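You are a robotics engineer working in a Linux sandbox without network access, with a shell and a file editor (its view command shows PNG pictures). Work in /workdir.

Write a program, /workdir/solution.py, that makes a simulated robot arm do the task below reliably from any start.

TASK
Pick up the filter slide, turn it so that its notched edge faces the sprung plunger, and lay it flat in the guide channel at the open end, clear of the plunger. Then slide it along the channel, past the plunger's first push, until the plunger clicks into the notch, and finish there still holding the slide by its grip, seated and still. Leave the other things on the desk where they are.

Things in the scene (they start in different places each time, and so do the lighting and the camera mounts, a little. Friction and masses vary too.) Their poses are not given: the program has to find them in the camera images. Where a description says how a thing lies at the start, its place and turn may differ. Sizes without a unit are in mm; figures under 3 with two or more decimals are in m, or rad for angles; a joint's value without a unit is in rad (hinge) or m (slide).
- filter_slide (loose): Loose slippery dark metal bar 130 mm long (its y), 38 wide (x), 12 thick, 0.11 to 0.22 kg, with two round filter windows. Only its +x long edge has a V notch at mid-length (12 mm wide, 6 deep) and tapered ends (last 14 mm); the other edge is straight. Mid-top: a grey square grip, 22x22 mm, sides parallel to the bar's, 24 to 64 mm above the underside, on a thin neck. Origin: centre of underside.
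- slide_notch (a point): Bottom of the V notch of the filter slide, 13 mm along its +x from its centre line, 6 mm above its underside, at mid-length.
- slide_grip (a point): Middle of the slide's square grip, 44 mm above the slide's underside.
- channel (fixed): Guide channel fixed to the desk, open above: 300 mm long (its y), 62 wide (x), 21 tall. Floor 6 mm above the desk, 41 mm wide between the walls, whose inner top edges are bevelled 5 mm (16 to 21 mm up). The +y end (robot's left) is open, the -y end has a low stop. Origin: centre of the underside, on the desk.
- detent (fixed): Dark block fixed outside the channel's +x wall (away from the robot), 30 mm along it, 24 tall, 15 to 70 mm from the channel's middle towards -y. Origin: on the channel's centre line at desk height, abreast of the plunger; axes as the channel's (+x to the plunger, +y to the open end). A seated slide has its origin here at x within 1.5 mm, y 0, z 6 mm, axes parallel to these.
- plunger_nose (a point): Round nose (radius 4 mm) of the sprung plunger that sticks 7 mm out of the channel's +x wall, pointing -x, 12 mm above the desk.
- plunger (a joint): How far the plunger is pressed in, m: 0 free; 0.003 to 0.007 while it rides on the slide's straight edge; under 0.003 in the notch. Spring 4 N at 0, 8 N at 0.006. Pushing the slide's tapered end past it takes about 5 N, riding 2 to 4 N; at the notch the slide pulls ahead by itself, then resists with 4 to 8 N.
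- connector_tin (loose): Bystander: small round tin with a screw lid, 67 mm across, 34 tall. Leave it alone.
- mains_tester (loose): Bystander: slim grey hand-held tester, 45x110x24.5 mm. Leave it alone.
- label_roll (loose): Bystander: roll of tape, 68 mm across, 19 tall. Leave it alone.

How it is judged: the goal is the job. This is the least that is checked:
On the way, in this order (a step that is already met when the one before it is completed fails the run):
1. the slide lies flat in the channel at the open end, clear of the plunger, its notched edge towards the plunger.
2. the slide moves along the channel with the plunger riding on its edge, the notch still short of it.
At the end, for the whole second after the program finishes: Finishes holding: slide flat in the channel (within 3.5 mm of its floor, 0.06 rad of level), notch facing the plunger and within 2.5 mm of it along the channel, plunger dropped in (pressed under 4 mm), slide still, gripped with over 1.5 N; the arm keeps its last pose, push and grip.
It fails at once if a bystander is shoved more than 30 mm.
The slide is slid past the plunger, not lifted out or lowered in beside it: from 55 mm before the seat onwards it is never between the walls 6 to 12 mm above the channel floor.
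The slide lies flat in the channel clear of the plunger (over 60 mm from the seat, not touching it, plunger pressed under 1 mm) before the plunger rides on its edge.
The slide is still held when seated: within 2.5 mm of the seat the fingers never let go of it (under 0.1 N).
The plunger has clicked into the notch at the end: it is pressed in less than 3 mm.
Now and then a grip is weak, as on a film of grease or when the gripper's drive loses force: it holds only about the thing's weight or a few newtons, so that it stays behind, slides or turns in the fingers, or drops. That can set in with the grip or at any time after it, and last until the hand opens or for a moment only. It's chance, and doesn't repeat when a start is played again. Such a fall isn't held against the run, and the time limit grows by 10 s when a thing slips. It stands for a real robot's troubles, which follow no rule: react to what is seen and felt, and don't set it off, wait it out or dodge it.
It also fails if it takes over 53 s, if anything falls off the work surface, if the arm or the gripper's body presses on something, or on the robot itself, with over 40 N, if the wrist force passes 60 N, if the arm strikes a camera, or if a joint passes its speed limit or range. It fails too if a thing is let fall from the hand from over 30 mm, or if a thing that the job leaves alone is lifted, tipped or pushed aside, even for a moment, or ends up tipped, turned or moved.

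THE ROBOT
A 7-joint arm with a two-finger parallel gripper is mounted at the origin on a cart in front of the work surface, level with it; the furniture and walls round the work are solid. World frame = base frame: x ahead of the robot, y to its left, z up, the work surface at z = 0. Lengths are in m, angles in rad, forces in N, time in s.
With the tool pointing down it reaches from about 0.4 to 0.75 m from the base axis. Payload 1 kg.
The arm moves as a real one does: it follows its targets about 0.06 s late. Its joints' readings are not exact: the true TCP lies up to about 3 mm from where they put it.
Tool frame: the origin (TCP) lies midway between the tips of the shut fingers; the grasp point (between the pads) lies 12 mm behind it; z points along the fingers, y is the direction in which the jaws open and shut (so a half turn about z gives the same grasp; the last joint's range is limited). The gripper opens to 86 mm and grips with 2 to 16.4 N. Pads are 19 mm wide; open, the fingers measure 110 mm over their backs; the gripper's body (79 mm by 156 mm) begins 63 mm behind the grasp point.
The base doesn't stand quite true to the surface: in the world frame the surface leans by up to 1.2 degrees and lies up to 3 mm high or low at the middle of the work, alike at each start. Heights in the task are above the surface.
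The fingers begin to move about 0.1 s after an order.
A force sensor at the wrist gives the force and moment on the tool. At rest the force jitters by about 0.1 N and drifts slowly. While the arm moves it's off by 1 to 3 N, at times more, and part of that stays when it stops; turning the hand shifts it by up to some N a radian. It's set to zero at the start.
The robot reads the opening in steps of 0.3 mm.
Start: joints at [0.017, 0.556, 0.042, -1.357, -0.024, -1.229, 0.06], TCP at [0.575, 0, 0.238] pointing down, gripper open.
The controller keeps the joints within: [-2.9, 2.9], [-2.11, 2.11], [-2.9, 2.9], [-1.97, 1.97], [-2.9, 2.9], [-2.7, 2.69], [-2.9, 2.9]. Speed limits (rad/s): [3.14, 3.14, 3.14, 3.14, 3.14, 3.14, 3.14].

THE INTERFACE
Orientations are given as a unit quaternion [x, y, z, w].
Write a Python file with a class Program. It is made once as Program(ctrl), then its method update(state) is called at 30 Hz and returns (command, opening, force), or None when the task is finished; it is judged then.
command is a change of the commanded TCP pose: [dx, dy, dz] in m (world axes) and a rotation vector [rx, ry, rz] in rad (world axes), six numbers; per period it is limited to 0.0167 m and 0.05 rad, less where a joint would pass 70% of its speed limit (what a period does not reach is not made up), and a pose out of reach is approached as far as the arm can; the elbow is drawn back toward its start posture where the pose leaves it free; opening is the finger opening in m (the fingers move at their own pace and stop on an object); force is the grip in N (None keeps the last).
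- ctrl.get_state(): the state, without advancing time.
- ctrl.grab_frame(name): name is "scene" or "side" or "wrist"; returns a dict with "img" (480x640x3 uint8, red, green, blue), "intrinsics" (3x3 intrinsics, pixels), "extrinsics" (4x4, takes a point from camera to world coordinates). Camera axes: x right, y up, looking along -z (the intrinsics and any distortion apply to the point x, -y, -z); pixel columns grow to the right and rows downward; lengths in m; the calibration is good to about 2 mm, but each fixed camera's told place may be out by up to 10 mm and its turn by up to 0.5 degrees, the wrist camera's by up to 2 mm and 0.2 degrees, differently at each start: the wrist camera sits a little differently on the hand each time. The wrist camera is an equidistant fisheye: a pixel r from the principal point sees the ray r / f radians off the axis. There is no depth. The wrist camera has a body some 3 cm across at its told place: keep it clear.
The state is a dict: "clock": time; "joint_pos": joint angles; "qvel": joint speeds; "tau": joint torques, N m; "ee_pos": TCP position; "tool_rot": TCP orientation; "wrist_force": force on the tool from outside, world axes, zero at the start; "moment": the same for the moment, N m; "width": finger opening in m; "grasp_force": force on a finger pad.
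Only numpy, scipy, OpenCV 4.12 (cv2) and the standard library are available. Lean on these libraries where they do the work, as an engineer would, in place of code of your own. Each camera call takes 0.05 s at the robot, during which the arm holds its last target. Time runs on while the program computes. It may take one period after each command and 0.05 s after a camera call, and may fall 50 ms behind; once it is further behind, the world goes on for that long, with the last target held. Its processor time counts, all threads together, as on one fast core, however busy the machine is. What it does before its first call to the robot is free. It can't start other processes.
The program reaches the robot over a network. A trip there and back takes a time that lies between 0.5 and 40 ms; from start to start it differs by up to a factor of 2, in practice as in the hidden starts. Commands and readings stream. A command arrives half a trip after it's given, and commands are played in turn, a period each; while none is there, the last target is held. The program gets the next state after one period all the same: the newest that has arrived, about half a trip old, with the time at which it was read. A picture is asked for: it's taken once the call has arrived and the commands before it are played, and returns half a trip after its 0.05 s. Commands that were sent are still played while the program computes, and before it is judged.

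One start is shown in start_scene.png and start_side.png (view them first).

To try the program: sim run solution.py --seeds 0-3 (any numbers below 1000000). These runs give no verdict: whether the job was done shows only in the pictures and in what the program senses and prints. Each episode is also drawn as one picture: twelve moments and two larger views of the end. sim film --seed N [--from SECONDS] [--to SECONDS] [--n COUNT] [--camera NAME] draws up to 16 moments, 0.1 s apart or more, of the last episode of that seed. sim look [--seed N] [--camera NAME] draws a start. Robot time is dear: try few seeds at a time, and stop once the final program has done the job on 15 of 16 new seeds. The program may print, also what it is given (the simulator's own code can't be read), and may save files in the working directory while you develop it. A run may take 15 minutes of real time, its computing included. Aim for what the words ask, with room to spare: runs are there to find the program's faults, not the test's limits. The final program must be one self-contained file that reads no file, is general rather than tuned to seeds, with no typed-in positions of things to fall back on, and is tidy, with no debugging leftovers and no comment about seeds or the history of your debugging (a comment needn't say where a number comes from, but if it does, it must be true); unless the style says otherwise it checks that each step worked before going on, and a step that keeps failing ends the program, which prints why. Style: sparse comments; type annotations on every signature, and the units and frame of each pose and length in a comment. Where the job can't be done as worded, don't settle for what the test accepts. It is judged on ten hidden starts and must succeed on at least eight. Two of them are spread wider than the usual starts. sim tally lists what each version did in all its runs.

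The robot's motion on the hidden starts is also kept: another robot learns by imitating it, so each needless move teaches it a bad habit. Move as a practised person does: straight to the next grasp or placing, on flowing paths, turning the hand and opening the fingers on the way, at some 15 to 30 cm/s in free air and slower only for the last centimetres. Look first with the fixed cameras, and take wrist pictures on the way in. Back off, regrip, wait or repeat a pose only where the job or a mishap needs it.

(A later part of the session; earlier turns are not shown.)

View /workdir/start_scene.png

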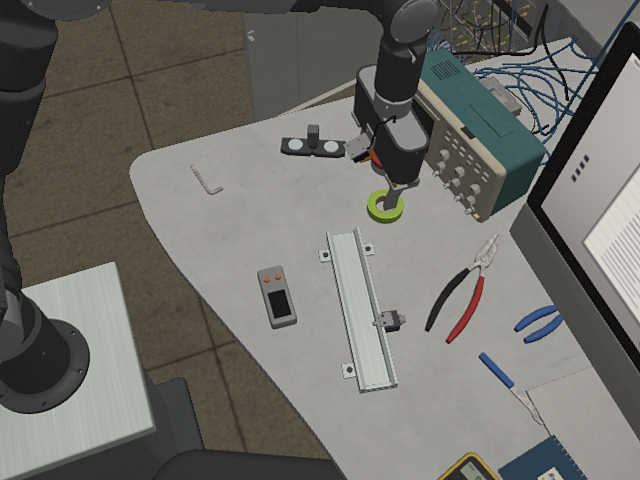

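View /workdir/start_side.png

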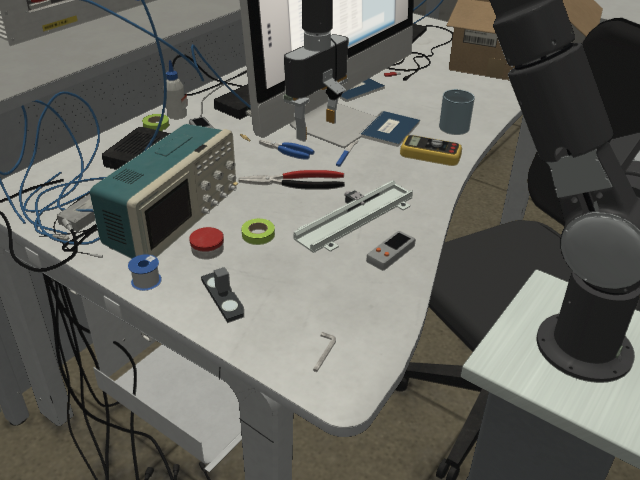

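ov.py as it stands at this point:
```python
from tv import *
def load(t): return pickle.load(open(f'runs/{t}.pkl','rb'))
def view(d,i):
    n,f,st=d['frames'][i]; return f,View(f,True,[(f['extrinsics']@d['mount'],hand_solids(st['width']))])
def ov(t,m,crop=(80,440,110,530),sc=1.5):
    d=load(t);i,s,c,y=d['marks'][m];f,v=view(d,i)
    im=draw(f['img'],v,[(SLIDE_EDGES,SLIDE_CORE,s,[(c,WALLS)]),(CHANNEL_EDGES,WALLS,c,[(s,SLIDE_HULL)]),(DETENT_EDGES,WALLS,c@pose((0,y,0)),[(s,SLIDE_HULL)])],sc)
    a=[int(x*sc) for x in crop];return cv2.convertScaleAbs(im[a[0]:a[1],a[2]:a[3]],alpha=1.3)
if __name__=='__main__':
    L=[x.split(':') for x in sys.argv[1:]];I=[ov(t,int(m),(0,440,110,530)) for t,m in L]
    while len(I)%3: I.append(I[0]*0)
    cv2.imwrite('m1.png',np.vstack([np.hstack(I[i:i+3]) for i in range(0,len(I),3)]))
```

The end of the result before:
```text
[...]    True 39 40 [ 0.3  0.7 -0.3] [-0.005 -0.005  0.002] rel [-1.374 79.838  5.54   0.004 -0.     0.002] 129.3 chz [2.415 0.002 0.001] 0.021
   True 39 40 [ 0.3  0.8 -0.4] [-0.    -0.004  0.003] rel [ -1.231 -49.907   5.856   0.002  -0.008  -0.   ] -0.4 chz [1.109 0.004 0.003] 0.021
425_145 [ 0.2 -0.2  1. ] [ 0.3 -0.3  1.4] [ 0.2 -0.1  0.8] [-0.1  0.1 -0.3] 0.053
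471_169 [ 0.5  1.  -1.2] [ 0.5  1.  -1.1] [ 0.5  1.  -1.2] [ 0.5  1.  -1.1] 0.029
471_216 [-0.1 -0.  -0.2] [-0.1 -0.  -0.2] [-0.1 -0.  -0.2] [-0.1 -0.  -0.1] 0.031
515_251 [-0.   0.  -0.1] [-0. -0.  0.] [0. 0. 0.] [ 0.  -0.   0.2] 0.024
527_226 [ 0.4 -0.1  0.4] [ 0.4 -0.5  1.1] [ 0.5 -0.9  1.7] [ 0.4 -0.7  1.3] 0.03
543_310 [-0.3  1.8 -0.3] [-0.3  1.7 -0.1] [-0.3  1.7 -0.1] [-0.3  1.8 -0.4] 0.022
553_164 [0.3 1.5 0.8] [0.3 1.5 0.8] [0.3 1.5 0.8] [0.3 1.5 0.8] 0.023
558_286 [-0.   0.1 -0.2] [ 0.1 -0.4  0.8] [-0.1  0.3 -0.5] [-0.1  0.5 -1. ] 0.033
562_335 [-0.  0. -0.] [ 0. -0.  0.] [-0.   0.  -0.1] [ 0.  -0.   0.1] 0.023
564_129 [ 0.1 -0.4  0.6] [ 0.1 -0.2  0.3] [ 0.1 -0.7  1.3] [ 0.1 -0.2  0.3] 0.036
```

```bash
cd /workdir; sed -n '/^PERIOD/,$p' solution.py; awk 'length>120' solution.py; sim run try.py --seeds 101 | grep -v "    ch \["; cat > sp.py <<'E'
from ov import *
I=[]
for t in sys.argv[1:]:
    d=load(t);L=d['log'];T=np.array([l[0]['clock'] for l in L]);P=np.array([l[0]['ee_pos'] for l in L]);Q=Rotation.from_quat([l[0]['tool_rot'] for l in L])
    v=np.linalg.norm(np.diff(P,axis=0),axis=1)/np.diff(T);w=(Q[1:]*Q[:-1].inv()).magnitude()/np.diff(T);Fz=np.array([np.linalg.norm(l[0]['wrist_force']) for l in L])
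    im=np.full((400,1500,3),255,np.uint8)
    for k in range(0,400,100): cv2.line(im,(0,399-k),(1500,399-k),(220,220,220))
    for y,c in ((v*1000,(255,0,0)),(w*200,(0,160,0)),(P[1:,2]*1500,(0,0,0)),(Fz[1:]*10,(0,0,255))): cv2.polylines(im,[np.c_[T[1:]*130,399-y].astype(np.int32)],False,c,1,cv2.LINE_AA)
    I.append(im)
cv2.imwrite('m1.png',np.vstack(I))
E
python3 sp.py $(ls -t runs | head -1 | sed s/.pkl//) 515_251
```

View /workdir/m1.png

```text
PERIOD = 1 / 30
POINT_DOWN = pose(rotvec=(np.pi, 0, 0))
START = (0.575, 0.0, 0.238, 0.0, 0.0, 0.0)  # the robot's first target, as hand coordinates
SPEED, TURN_RATE = 0.28, 1.35  # cruising, m/s and rad/s
XY_TURN, Z, ALL = np.array([1, 1, 0, 1, 1, 1]), np.array([0, 0, 1, 0, 0, 0]), np.ones(6)


# Hand coordinates: the TCP's x, y, z (m), its heading, and its lean about x and y (rad), all in the world frame.
def hand_pose(q: Array) -> Array:
    """TCP pose (world) of hand coordinates."""
    return pose(q[:3], (q[4], q[5], 0)) @ pose(rotvec=(0, 0, q[3])) @ POINT_DOWN


def hand_coordinates(tool: Array, near: float) -> Array:
    """Hand coordinates of a TCP pose (world), with the heading within half a turn of `near` (rad)."""
    axis = np.cross((0, 0, 1), -tool[:3, 2])
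    lean = axis / np.sinc(np.arccos(np.clip(-tool[2, 2], -1, 1)) / np.pi)
    turn = heading(pose(rotvec=-lean) @ tool)
    return np.r_[tool[:3, 3], near + (turn - near + np.pi) % (2 * np.pi) - np.pi, lean[:2]]


@dataclass
class Stroke:
    """A change of hand coordinates with smooth ramps in speed."""
    change: Array
    duration: float
    time: float = 0.0

    @property
    def left(self) -> float:
        return self.duration - self.time

    def progress(self) -> float:
        ramp = min(self.duration / 2, 0.5)
        t = float(np.clip(min(self.time, self.left), 0, None))
        covered = t - ramp / 2 if t > ramp else (t - ramp / np.pi * np.sin(np.pi * t / ramp)) / 2
        share = covered / (self.duration - ramp)
        return share if self.time < self.left else 1 - share


class Motion:
    """The commanded TCP pose as a sum of overlapping strokes, so that moves and corrections blend."""

    def __init__(self) -> None:
        self.sent = np.array(START)  # hand coordinates, as are the next three
        self.goal = self.sent.copy()
        self.give = np.zeros(6)  # yielded to contact forces
        self.velocity = np.zeros(6)  # per period
        self.strokes: list[Stroke] = []

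    def move(self, target: Array, axes: Array = ALL, least: float = 0.4, speed: float = SPEED) -> Stroke:
        """Add a stroke to `target` (hand coordinates) along `axes`, of at least `least` s and at most `speed` m/s."""
        change = (target - self.goal) * axes
        cruise = max(np.linalg.norm(change[:3]) / speed, np.linalg.norm(change[3:]) / TURN_RATE)
        self.strokes.append(Stroke(change, max(least, cruise + min(cruise, 0.5))))
        self.goal = self.goal + change
        return self.strokes[-1]

    def brake(self, duration: float) -> None:
        """Drop all strokes and come to rest within `duration` s."""
        coast = Stroke(self.velocity * duration / PERIOD, 2 * duration, duration)
        self.strokes, self.goal = [coast], self.sent - self.give + coast.change / 2

    def step(self) -> Array:
        """The next period's command: shift (m) and rotation vector (rad), world axes."""
        for stroke in self.strokes:
            stroke.time += PERIOD
        self.strokes = [stroke for stroke in self.strokes if stroke.left > 0]
        change = self.goal + self.give - sum(s.change * (1 - s.progress()) for s in self.strokes) - self.sent
        self.velocity = change / max(1, np.linalg.norm(change[:3]) / 0.015, np.linalg.norm(change[3:]) / 0.048)
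        turn = hand_pose(self.sent + self.velocity)[:3, :3] @ hand_pose(self.sent)[:3, :3].T
        self.sent = self.sent + self.velocity
        return np.r_[self.velocity[:3], Rotation.from_matrix(turn).as_rotvec()]


OPEN, GRIP_FORCE = 0.050, 16.4  # m, N
GRIP_HEIGHT = 0.030  # TCP above the slide's underside, m
HOVER = 0.080  # TCP above the grasp when the slide is looked at, m
CARRY, ARRIVE = 0.050, 0.034  # slide's underside above the desk, under way and on reaching the channel, m
FLOOR = 0.006  # channel frame z, m
LAY_Y = 0.080  # slide's origin when laid at the open end, channel frame y, m
RUN_X = -0.001  # slide's origin while it slides, channel frame x, m
PRESS = 0.0004  # how far below the floor the slide is aimed, m
COMPLIANCE = np.array([0.0002, 0, 0.0003])  # in the channel, m/N, channel axes
NOTCH_REACH = 0.0065  # nearer to the seat than this, the plunger may draw the slide in, m
KNOCK = 35  # N
SLIPS = ((0, 0, 0), (0, 0, -0.014), (0, 0, -0.028), (0, 0.01, 0), (0, 0.02, 0))  # looked for, m, slide frame
ATTEMPTS = 6


def grasp(quarter: int) -> Array:
    """TCP pose (slide frame) that takes the grip with the hand turned by `quarter` right angles."""
    return pose((0, 0, GRIP_HEIGHT), (0, 0, quarter * np.pi / 2)) @ POINT_DOWN


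class Mishap(Exception):
    """A step did not work; the slide has to be taken anew."""


class Lost(Exception):
    """There is nothing left to try."""


class Program:
    def __init__(self, ctrl: Any) -> None:
        self.ctrl = ctrl
        self.state: dict[str, Any] = {}
        self.motion = Motion()
        self.opening = OPEN
        self.mount = np.eye(4)  # TCP pose, wrist camera frame
        self.channel = np.eye(4)  # pose, world
        self.detent = 0.0  # y, m, channel frame
        self.slide = np.eye(4)  # pose when last seen, world
        self.quarter = 0  # see grasp()
        self.hold = np.eye(4)  # TCP pose when last seen, slide frame
        self.unloaded: Array | None = None  # force reading without contact, N, channel axes; None: no yielding
        self.airborne = False
        self.steps = self.run()

    def update(self, state: dict[str, Any]) -> tuple[Array, float, float] | None:
        self.state = state
        try:
            next(self.steps)
        except StopIteration:
            return None
        except Lost as reason:
            print(f"Giving up: {reason}.")
            return None
        self.motion.give[:3] += 0.2 * (self.channel[:3, :3] @ (COMPLIANCE * self.load()) - self.motion.give[:3])
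        return self.motion.step(), self.opening, GRIP_FORCE

    def run(self) -> Steps:
        self.survey()
        for attempt in range(ATTEMPTS):
            try:
                if not self.fit_to_push():
                    seen_closely = attempt > 0 and (yield from self.recover())
                    yield from self.pick(seen_closely)
                    if not self.in_channel():
                        yield from self.carry()
                        yield from self.lay()
                yield from self.seat()
                return
            except Mishap as mishap:
                print(f"{self.state['clock']:.1f} s: {mishap}.")
                yield from self.halt()
        raise Lost(f"{ATTEMPTS} attempts have failed")

    # Sensing

    def tool(self) -> Array:
        """Measured TCP pose, world."""
        return pose(self.state["ee_pos"], Rotation.from_quat(self.state["tool_rot"]).as_rotvec())

    def force(self) -> Array:
        """Force on the tool, N, channel axes."""
        return np.asarray(self.state["wrist_force"]) @ self.channel[:3, :3]

    def load(self) -> Array:
        """Contact force on the slide while the hand yields to it, N, channel axes."""
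        return np.zeros(3) if self.unloaded is None else np.clip(self.force() - self.unloaded, -20, 20)

    def resting(self) -> bool:
        return not self.motion.strokes

    def holding(self) -> bool:
        return self.opening == 0 and self.state["width"] > 0.017

    def firm(self) -> bool:
        return 0.019 < self.state["width"] < 0.0245 and self.state["grasp_force"] > 0.5 * GRIP_FORCE

    def in_channel(self) -> bool:
        """Whether the slide, as last seen, lay flat in the channel with its notch to the plunger's side."""
        x, y, z, *turn = between(self.channel, self.slide)
        return abs(x) < 0.004 and -0.09 < y < 0.14 and abs(z - FLOOR) < 0.004 and np.linalg.norm(turn) < 0.07

    def to_seat(self) -> float:
        """How far the slide, as last seen, is short of its seat along the channel, m."""
        return float(between(self.channel, self.slide)[1] - self.detent)

    def gap(self) -> float:
        """How far the slide, as last seen, is above the channel's floor unless it is felt to rest on it, m."""
        return 0.0 if self.load()[2] > 3 else max(float(between(self.channel, self.slide)[2]) - FLOOR, 0.0)

    def fit_to_push(self) -> bool:
        """Whether the slide is held in the channel, either well or too near its seat to be let go."""
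        if not self.holding():
            return False
        view = self.wrist_view()
        snug = self.see_hold(view) and self.firm()
        self.see_channel(view)
        return self.in_channel() and (snug or abs(self.to_seat()) < NOTCH_REACH)

    def walls(self) -> Solids:
        return [(self.channel, WALL_SHADE)]

    def wrist_view(self) -> View:
        frame = self.ctrl.grab_frame("wrist")
        return View(frame, True, [(frame["extrinsics"] @ self.mount, hand_solids(self.state["width"]))])

    def fixed_views(self) -> list[View]:
        hand = [(self.tool(), hand_solids(self.state["width"]))]
        return [View(self.ctrl.grab_frame(name), False, hand) for name in ("scene", "side")]

    def survey(self) -> None:
        """Find the slide and the channel from the start pose."""
        fixed = self.fixed_views()
        self.state = self.ctrl.get_state()
        frame = self.ctrl.grab_frame("wrist")
        self.mount = np.linalg.inv(frame["extrinsics"]) @ self.tool()
        views = [View(frame, True, [(self.tool(), hand_solids(self.state["width"]))]), *fixed]
        slide, channel = find_slide(views), find_channel(*views)
        if slide is None or channel is None:
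            raise Lost(f"the {'slide' if slide is None else 'channel'} is not to be seen")
        self.slide, (self.channel, self.detent) = slide, channel

    def see_channel(self, view: View) -> None:
        """Bring the poses of the channel and the detent up to date."""
        self.channel, self.detent = track_channel(view, self.channel, self.detent, [(self.slide, SLIDE_HULL)])

    def see_hold(self, view: View) -> bool:
        """Bring the slide's pose and the hold up to date; whether it still sits in the fingers as it did."""
        tool = view.camera @ self.mount
        self.slide = tool @ np.linalg.inv(self.hold)
        for shift in SLIPS:
            found = fit(view, SLIDE_EDGES, SLIDE_CORE, self.slide @ pose(shift), IN_HAND, (10, 6, 3, 2), self.walls())
            if found.share > GOOD_FIT:
                self.slide, self.hold = found.at, np.linalg.inv(found.at) @ tool
                slip = between(grasp(self.quarter), self.hold)
                return bool(np.linalg.norm(slip[:3]) < 0.006 and np.linalg.norm(slip[3:]) < 0.1)
        return False

    def see_fallen(self, view: View) -> bool:
        """Look for the slide, flat or leaning, near where it was lost; whether it is found."""
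        guesses = [guess if guess[:3, 0] @ self.slide[:3, 0] > 0 else guess @ HALF_TURN
                   for guess in slide_guesses(view, 2) if np.linalg.norm(guess[:2, 3] - self.slide[:2, 3]) < 0.2]
        for guess in (*guesses, self.slide):
            found = choose_side(*fit_both_ways(view, guess, 18, self.walls(), fallen=True))
            height = between(self.channel, found.at)[2]
            if found.share > 0.7 and found.at[2, 2] > 0.75 and -0.008 < height < 0.035:
                self.slide = found.at
                return True
        return False

    # Moving

    def wait(self, done: Callable[[], bool], held: bool = False) -> Steps:
        """Play the motion until `done`, minding knocks and, if `held`, a loss of the slide."""
        while not done():
            yield
            if np.linalg.norm(self.force()) > KNOCK:
                raise Mishap("the hand has run into something")
            if held and self.airborne:
                self.slide = self.tool() @ np.linalg.inv(self.hold)
            if held and not self.holding():
                raise Mishap("the slide has left the fingers")

    def pause(self, duration: float, held: bool = False) -> Steps:
        end = self.state["clock"] + duration
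        yield from self.wait(lambda: self.state["clock"] >= end, held)

    def stop_short(self) -> None:
        """Stop at once, at the height the hand has really come to."""
        self.motion.brake(PERIOD)
        self.motion.move(hand_coordinates(self.tool(), 0), Z, least=0.1)

    def halt(self) -> Steps:
        """Come to rest, giving way to whatever the hand is pressing on."""
        if np.linalg.norm(self.force()) > KNOCK:
            self.motion.brake(PERIOD)
            self.motion.move(hand_coordinates(self.tool(), self.motion.goal[3]), least=0.1, speed=0.5)
        elif self.motion.velocity[2] < -0.03 * PERIOD:
            self.stop_short()
        else:
            self.motion.brake(0.25)
        if not self.holding():
            self.opening = OPEN
        end = self.state["clock"] + 0.3
        while self.state["clock"] < end:
            yield

    def place_at(self, x: float, y: float, z: float) -> Array:
        """Hand coordinates that put the held slide's origin at x, y, z (m, channel frame), parallel to the channel."""
        return hand_coordinates(self.channel @ pose((x, y, z)) @ self.hold,
                                heading(self.channel) + self.quarter * np.pi / 2)

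    def grasp_at(self, quarter: int) -> Array:
        """Hand coordinates of a grasp, with a heading in the middle of the last joint's range."""
        return hand_coordinates(self.slide @ grasp(quarter), np.arctan2(self.slide[1, 3], self.slide[0, 3]))

    def turning(self, quarter: int) -> float:
        """All the turning (rad) that a grasp leads to; jaws that push the slide square on are worth a little more."""
        first, last = self.grasp_at(quarter)[3], heading(self.channel) + quarter * np.pi / 2
        beyond_range = abs(first - np.arctan2(self.slide[1, 3], self.slide[0, 3])) > 2.5
        return abs(first - self.motion.goal[3]) + abs(last - first) + 0.4 * abs(quarter) + 10 * beyond_range

    def pick(self, seen_closely: bool) -> Steps:
        """Bring the fingers round the grip, directly if it is known to stand between them, and close them."""
        self.quarter = min((-1, 0, 1), key=self.turning)
        offset = between(self.slide @ grasp(self.quarter), self.tool())
        if seen_closely and np.all(np.abs(offset) < (0.06, 0.009, 0.06, 0.15, 0.3, 0.25)):
            stroke = self.motion.move(self.grasp_at(self.quarter), least=0.5, speed=0.12)
        else:
            stroke = yield from self.approach()
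        yield from self.wait(lambda: stroke.left < 0.15)
        self.opening, self.hold = 0.0, grasp(self.quarter)
        yield from self.pause(0.2)
        if self.in_channel():
            self.unloaded = self.force()
        end = self.state["clock"] + 0.6
        yield from self.wait(lambda: self.firm() or self.state["clock"] > end, held=True)
        if not self.firm():
            raise Mishap("the grip is not firm")
        yield from self.pause(0.06)

    def approach(self) -> Steps:
        """Fly in above the grip and come down, looking on the way; returns the stroke that ends at the grasp."""
        hover = self.grasp_at(self.quarter) + HOVER * np.r_[self.slide[:3, 2], 0, 0, 0]
        if self.motion.goal[2] < hover[2] - 0.03:
            rise = self.motion.move(hover, Z, least=0.6)
            yield from self.wait(lambda: rise.left < 0.25)
        flight = self.motion.move(hover, least=0.6)
        yield from self.wait(lambda: flight.left < 0.32)
        descent = self.motion.move(self.grasp_at(self.quarter), least=0.95)
        yield from self.wait(lambda: flight.left < 0.17)
        same, flipped = fit_both_ways(self.wrist_view(), self.slide, 20, self.walls(), fallen=True)
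        found = choose_side(same, flipped)
        if found.share < GOOD_FIT:
            raise Mishap("the slide is not where it seemed to be")
        self.slide = found.at
        if found is flipped:
            raise Mishap("the notch is on the other side")
        self.motion.move(hand_coordinates(self.slide @ grasp(self.quarter), self.motion.goal[3]), least=0.5)
        return descent

    def carry(self) -> Steps:
        """Lift the slide, see that it has come along, and turn it on the way to the channel's open end."""
        origin, self.unloaded, self.airborne = self.slide, None, True
        above = self.place_at(0, LAY_Y, CARRY)
        above[2] = max(above[2], self.motion.goal[2] + 0.035)
        lift = self.motion.move(above, Z, least=0.6)
        yield from self.wait(lambda: lift.time > 0.33, held=True)
        flight = self.motion.move(above, least=1.0)
        yield from self.wait(lambda: lift.time > 0.45, held=True)
        if not (self.see_hold(self.wrist_view()) and self.firm()):
            self.motion.brake(0.15)
            yield from self.set_down(hand_coordinates(origin @ self.hold, self.motion.goal[3]))
            raise Mishap("the slide slipped as it was lifted")
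        self.motion.move(self.place_at(0, LAY_Y, CARRY), XY_TURN, least=flight.left)
        yield from self.wait(lambda: flight.left < 0.7, held=True)
        self.motion.move(self.place_at(0, LAY_Y, ARRIVE), Z, least=0.8)
        yield from self.wait(lambda: flight.left < 0.22, held=True)

    def lay(self) -> Steps:
        """Lower the slide between the walls until it meets the floor."""
        descent = self.motion.move(self.place_at(0, LAY_Y, FLOOR + 0.004), Z, least=0.85)
        yield from self.wait(lambda: descent.time > 0.1, held=True)
        view = self.wrist_view()
        self.see_hold(view)
        self.see_channel(view)
        target = self.place_at(0, LAY_Y, FLOOR + 0.004)
        if np.linalg.norm(target[:2] - self.motion.goal[:2]) > 0.006:
            self.motion.brake(0.1)
            aligning = self.motion.move(self.place_at(0, LAY_Y, ARRIVE), least=0.5)
            yield from self.wait(lambda: aligning.left < 0.2, held=True)
            descent = self.motion.move(target, least=0.85)
        else:
            self.motion.move(target)
        yield from self.wait(lambda: descent.left < 0.45, held=True)
        yield from self.set_down(self.place_at(0, LAY_Y, FLOOR - PRESS))

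    def set_down(self, target: Array) -> Steps:
        """Go down to `target` (hand coordinates), or until the slide meets something, and yield from then on."""
        descent = self.motion.move(target, least=0.5, speed=0.06)
        readings, self.airborne = [], False
        while descent.left > 0:
            readings.append(self.force())
            usual = np.median(readings, axis=0)
            if len(readings) > 5:
                self.unloaded = usual
            if min(force[2] for force in readings[-2:]) - usual[2] > 5 or not self.holding():
                self.unloaded = usual
                self.stop_short()
                return
            yield

    def seat(self) -> Steps:
        """Check that the slide lies in the channel, and push it along until the plunger is in the notch."""
        for _ in range(4):
            if not self.fit_to_push():
                raise Mishap("the slide is not held well and flat in the channel")
            if abs(self.to_seat()) < 0.0013 and self.gap() < 0.0018:
                print(f"Seated: notch {self.to_seat() / MM:+.1f} mm from the plunger, "
                      f"grip {self.state['grasp_force']:.1f} N.")
                return
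            yield from self.push()
        raise Mishap("the slide does not stay in its seat")

    def push(self) -> Steps:
        """One stroke along the channel's floor to the seat, slow for the last centimetre."""
        x, *_, skew = between(self.channel, self.slide)
        way = self.to_seat()
        across, along = self.channel[:3, 0], self.channel[:3, 1]
        seen = hand_coordinates(self.slide @ self.hold, self.motion.goal[3])
        target = self.motion.goal.copy()
        target[:4] = seen[0], seen[1], target[2] - self.gap() - PRESS, seen[3] - skew
        target[:3] += (RUN_X - x) * across - way * along
        if way > 0.02:
            stroke = self.motion.move(target + np.r_[0.006 * along, 0, 0, 0], speed=0.08)
            weak = 0.0
            while stroke.left > 0.4:
                yield from self.pause(PERIOD / 2, held=True)
                weak = 0.0 if self.firm() else weak + PERIOD
                if weak > 0.2:
                    raise Mishap("the grip has gone weak")
        self.motion.move(target, least=0.6)
        yield from self.wait(self.resting, held=True)
        yield from self.pause(0.25, held=True)

    def recover(self) -> Steps:
        """Let go and find the slide again, rising if it is hidden; returns whether the wrist camera has placed it."""
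        if self.holding():
            if self.airborne:
                yield from self.set_down(self.motion.goal - Z * (self.slide[2, 3] - self.channel[2, 3]))
            self.slide, self.opening = self.tool() @ np.linalg.inv(self.hold), OPEN
            yield from self.pause(0.35)
        self.unloaded, self.airborne = None, False
        for height in (0.0, 0.14, 0.24):  # least TCP z, m, world
            if height > self.motion.goal[2]:
                self.motion.move(np.r_[self.motion.goal[:2], height, self.motion.goal[3], 0, 0])
                yield from self.wait(self.resting)
            if self.see_fallen(self.wrist_view()):
                return True
            slide = find_slide(self.fixed_views(), self.walls())
            if slide is not None:
                self.slide = slide
                return False
        raise Lost("the slide has toppled or is out of sight")
seed 101: ran (11.47 s, 0.12 s of it while the program computed)
  peaks (forces smoothed over 0.04 s; joint_speed as a share of its limit): {'wrist_N': 10.85, 'joint_speed': 0.47}
  printed:
    [0.14] 647_275 slide [647.363 274.699   3.977  -0.004  -0.011  -2.557] ch [ 578.561 -126.155    1.67    -0.005    0.007    0.054] -20.3
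    [3.40] k 1 hold True [0.1 1.2 1.1] [ 0.006 -0.     0.002] 67 69
    [5.72] k 1 hold True [0.2 1.  1.8] [-0.01  -0.009  0.004] 56 68
    [6.63] k 1 hold True [-0.1  1.3  1.2] [ 0.008 -0.014  0.004] 40 41
    [8.88] k 1 hold True [-0.1  1.5  1.3] [ 0.015 -0.013  0.004] 46 48
    Seated: notch -1.0 mm from the plunger, grip 16.4 N.
    [10.08] after: range mm [0.627 1.572 0.432] vmax 12.073488988677855 F [-4.9  1.6 -2. ]
    [10.08] k 1 hold True [-0.1  1.6  1.3] [ 0.016 -0.013  0.003] 38 39
    [10.08] final to_seat 0.44
seed 101 drawn, picture: /workdir/pics/film_33_101.png
1 run
```

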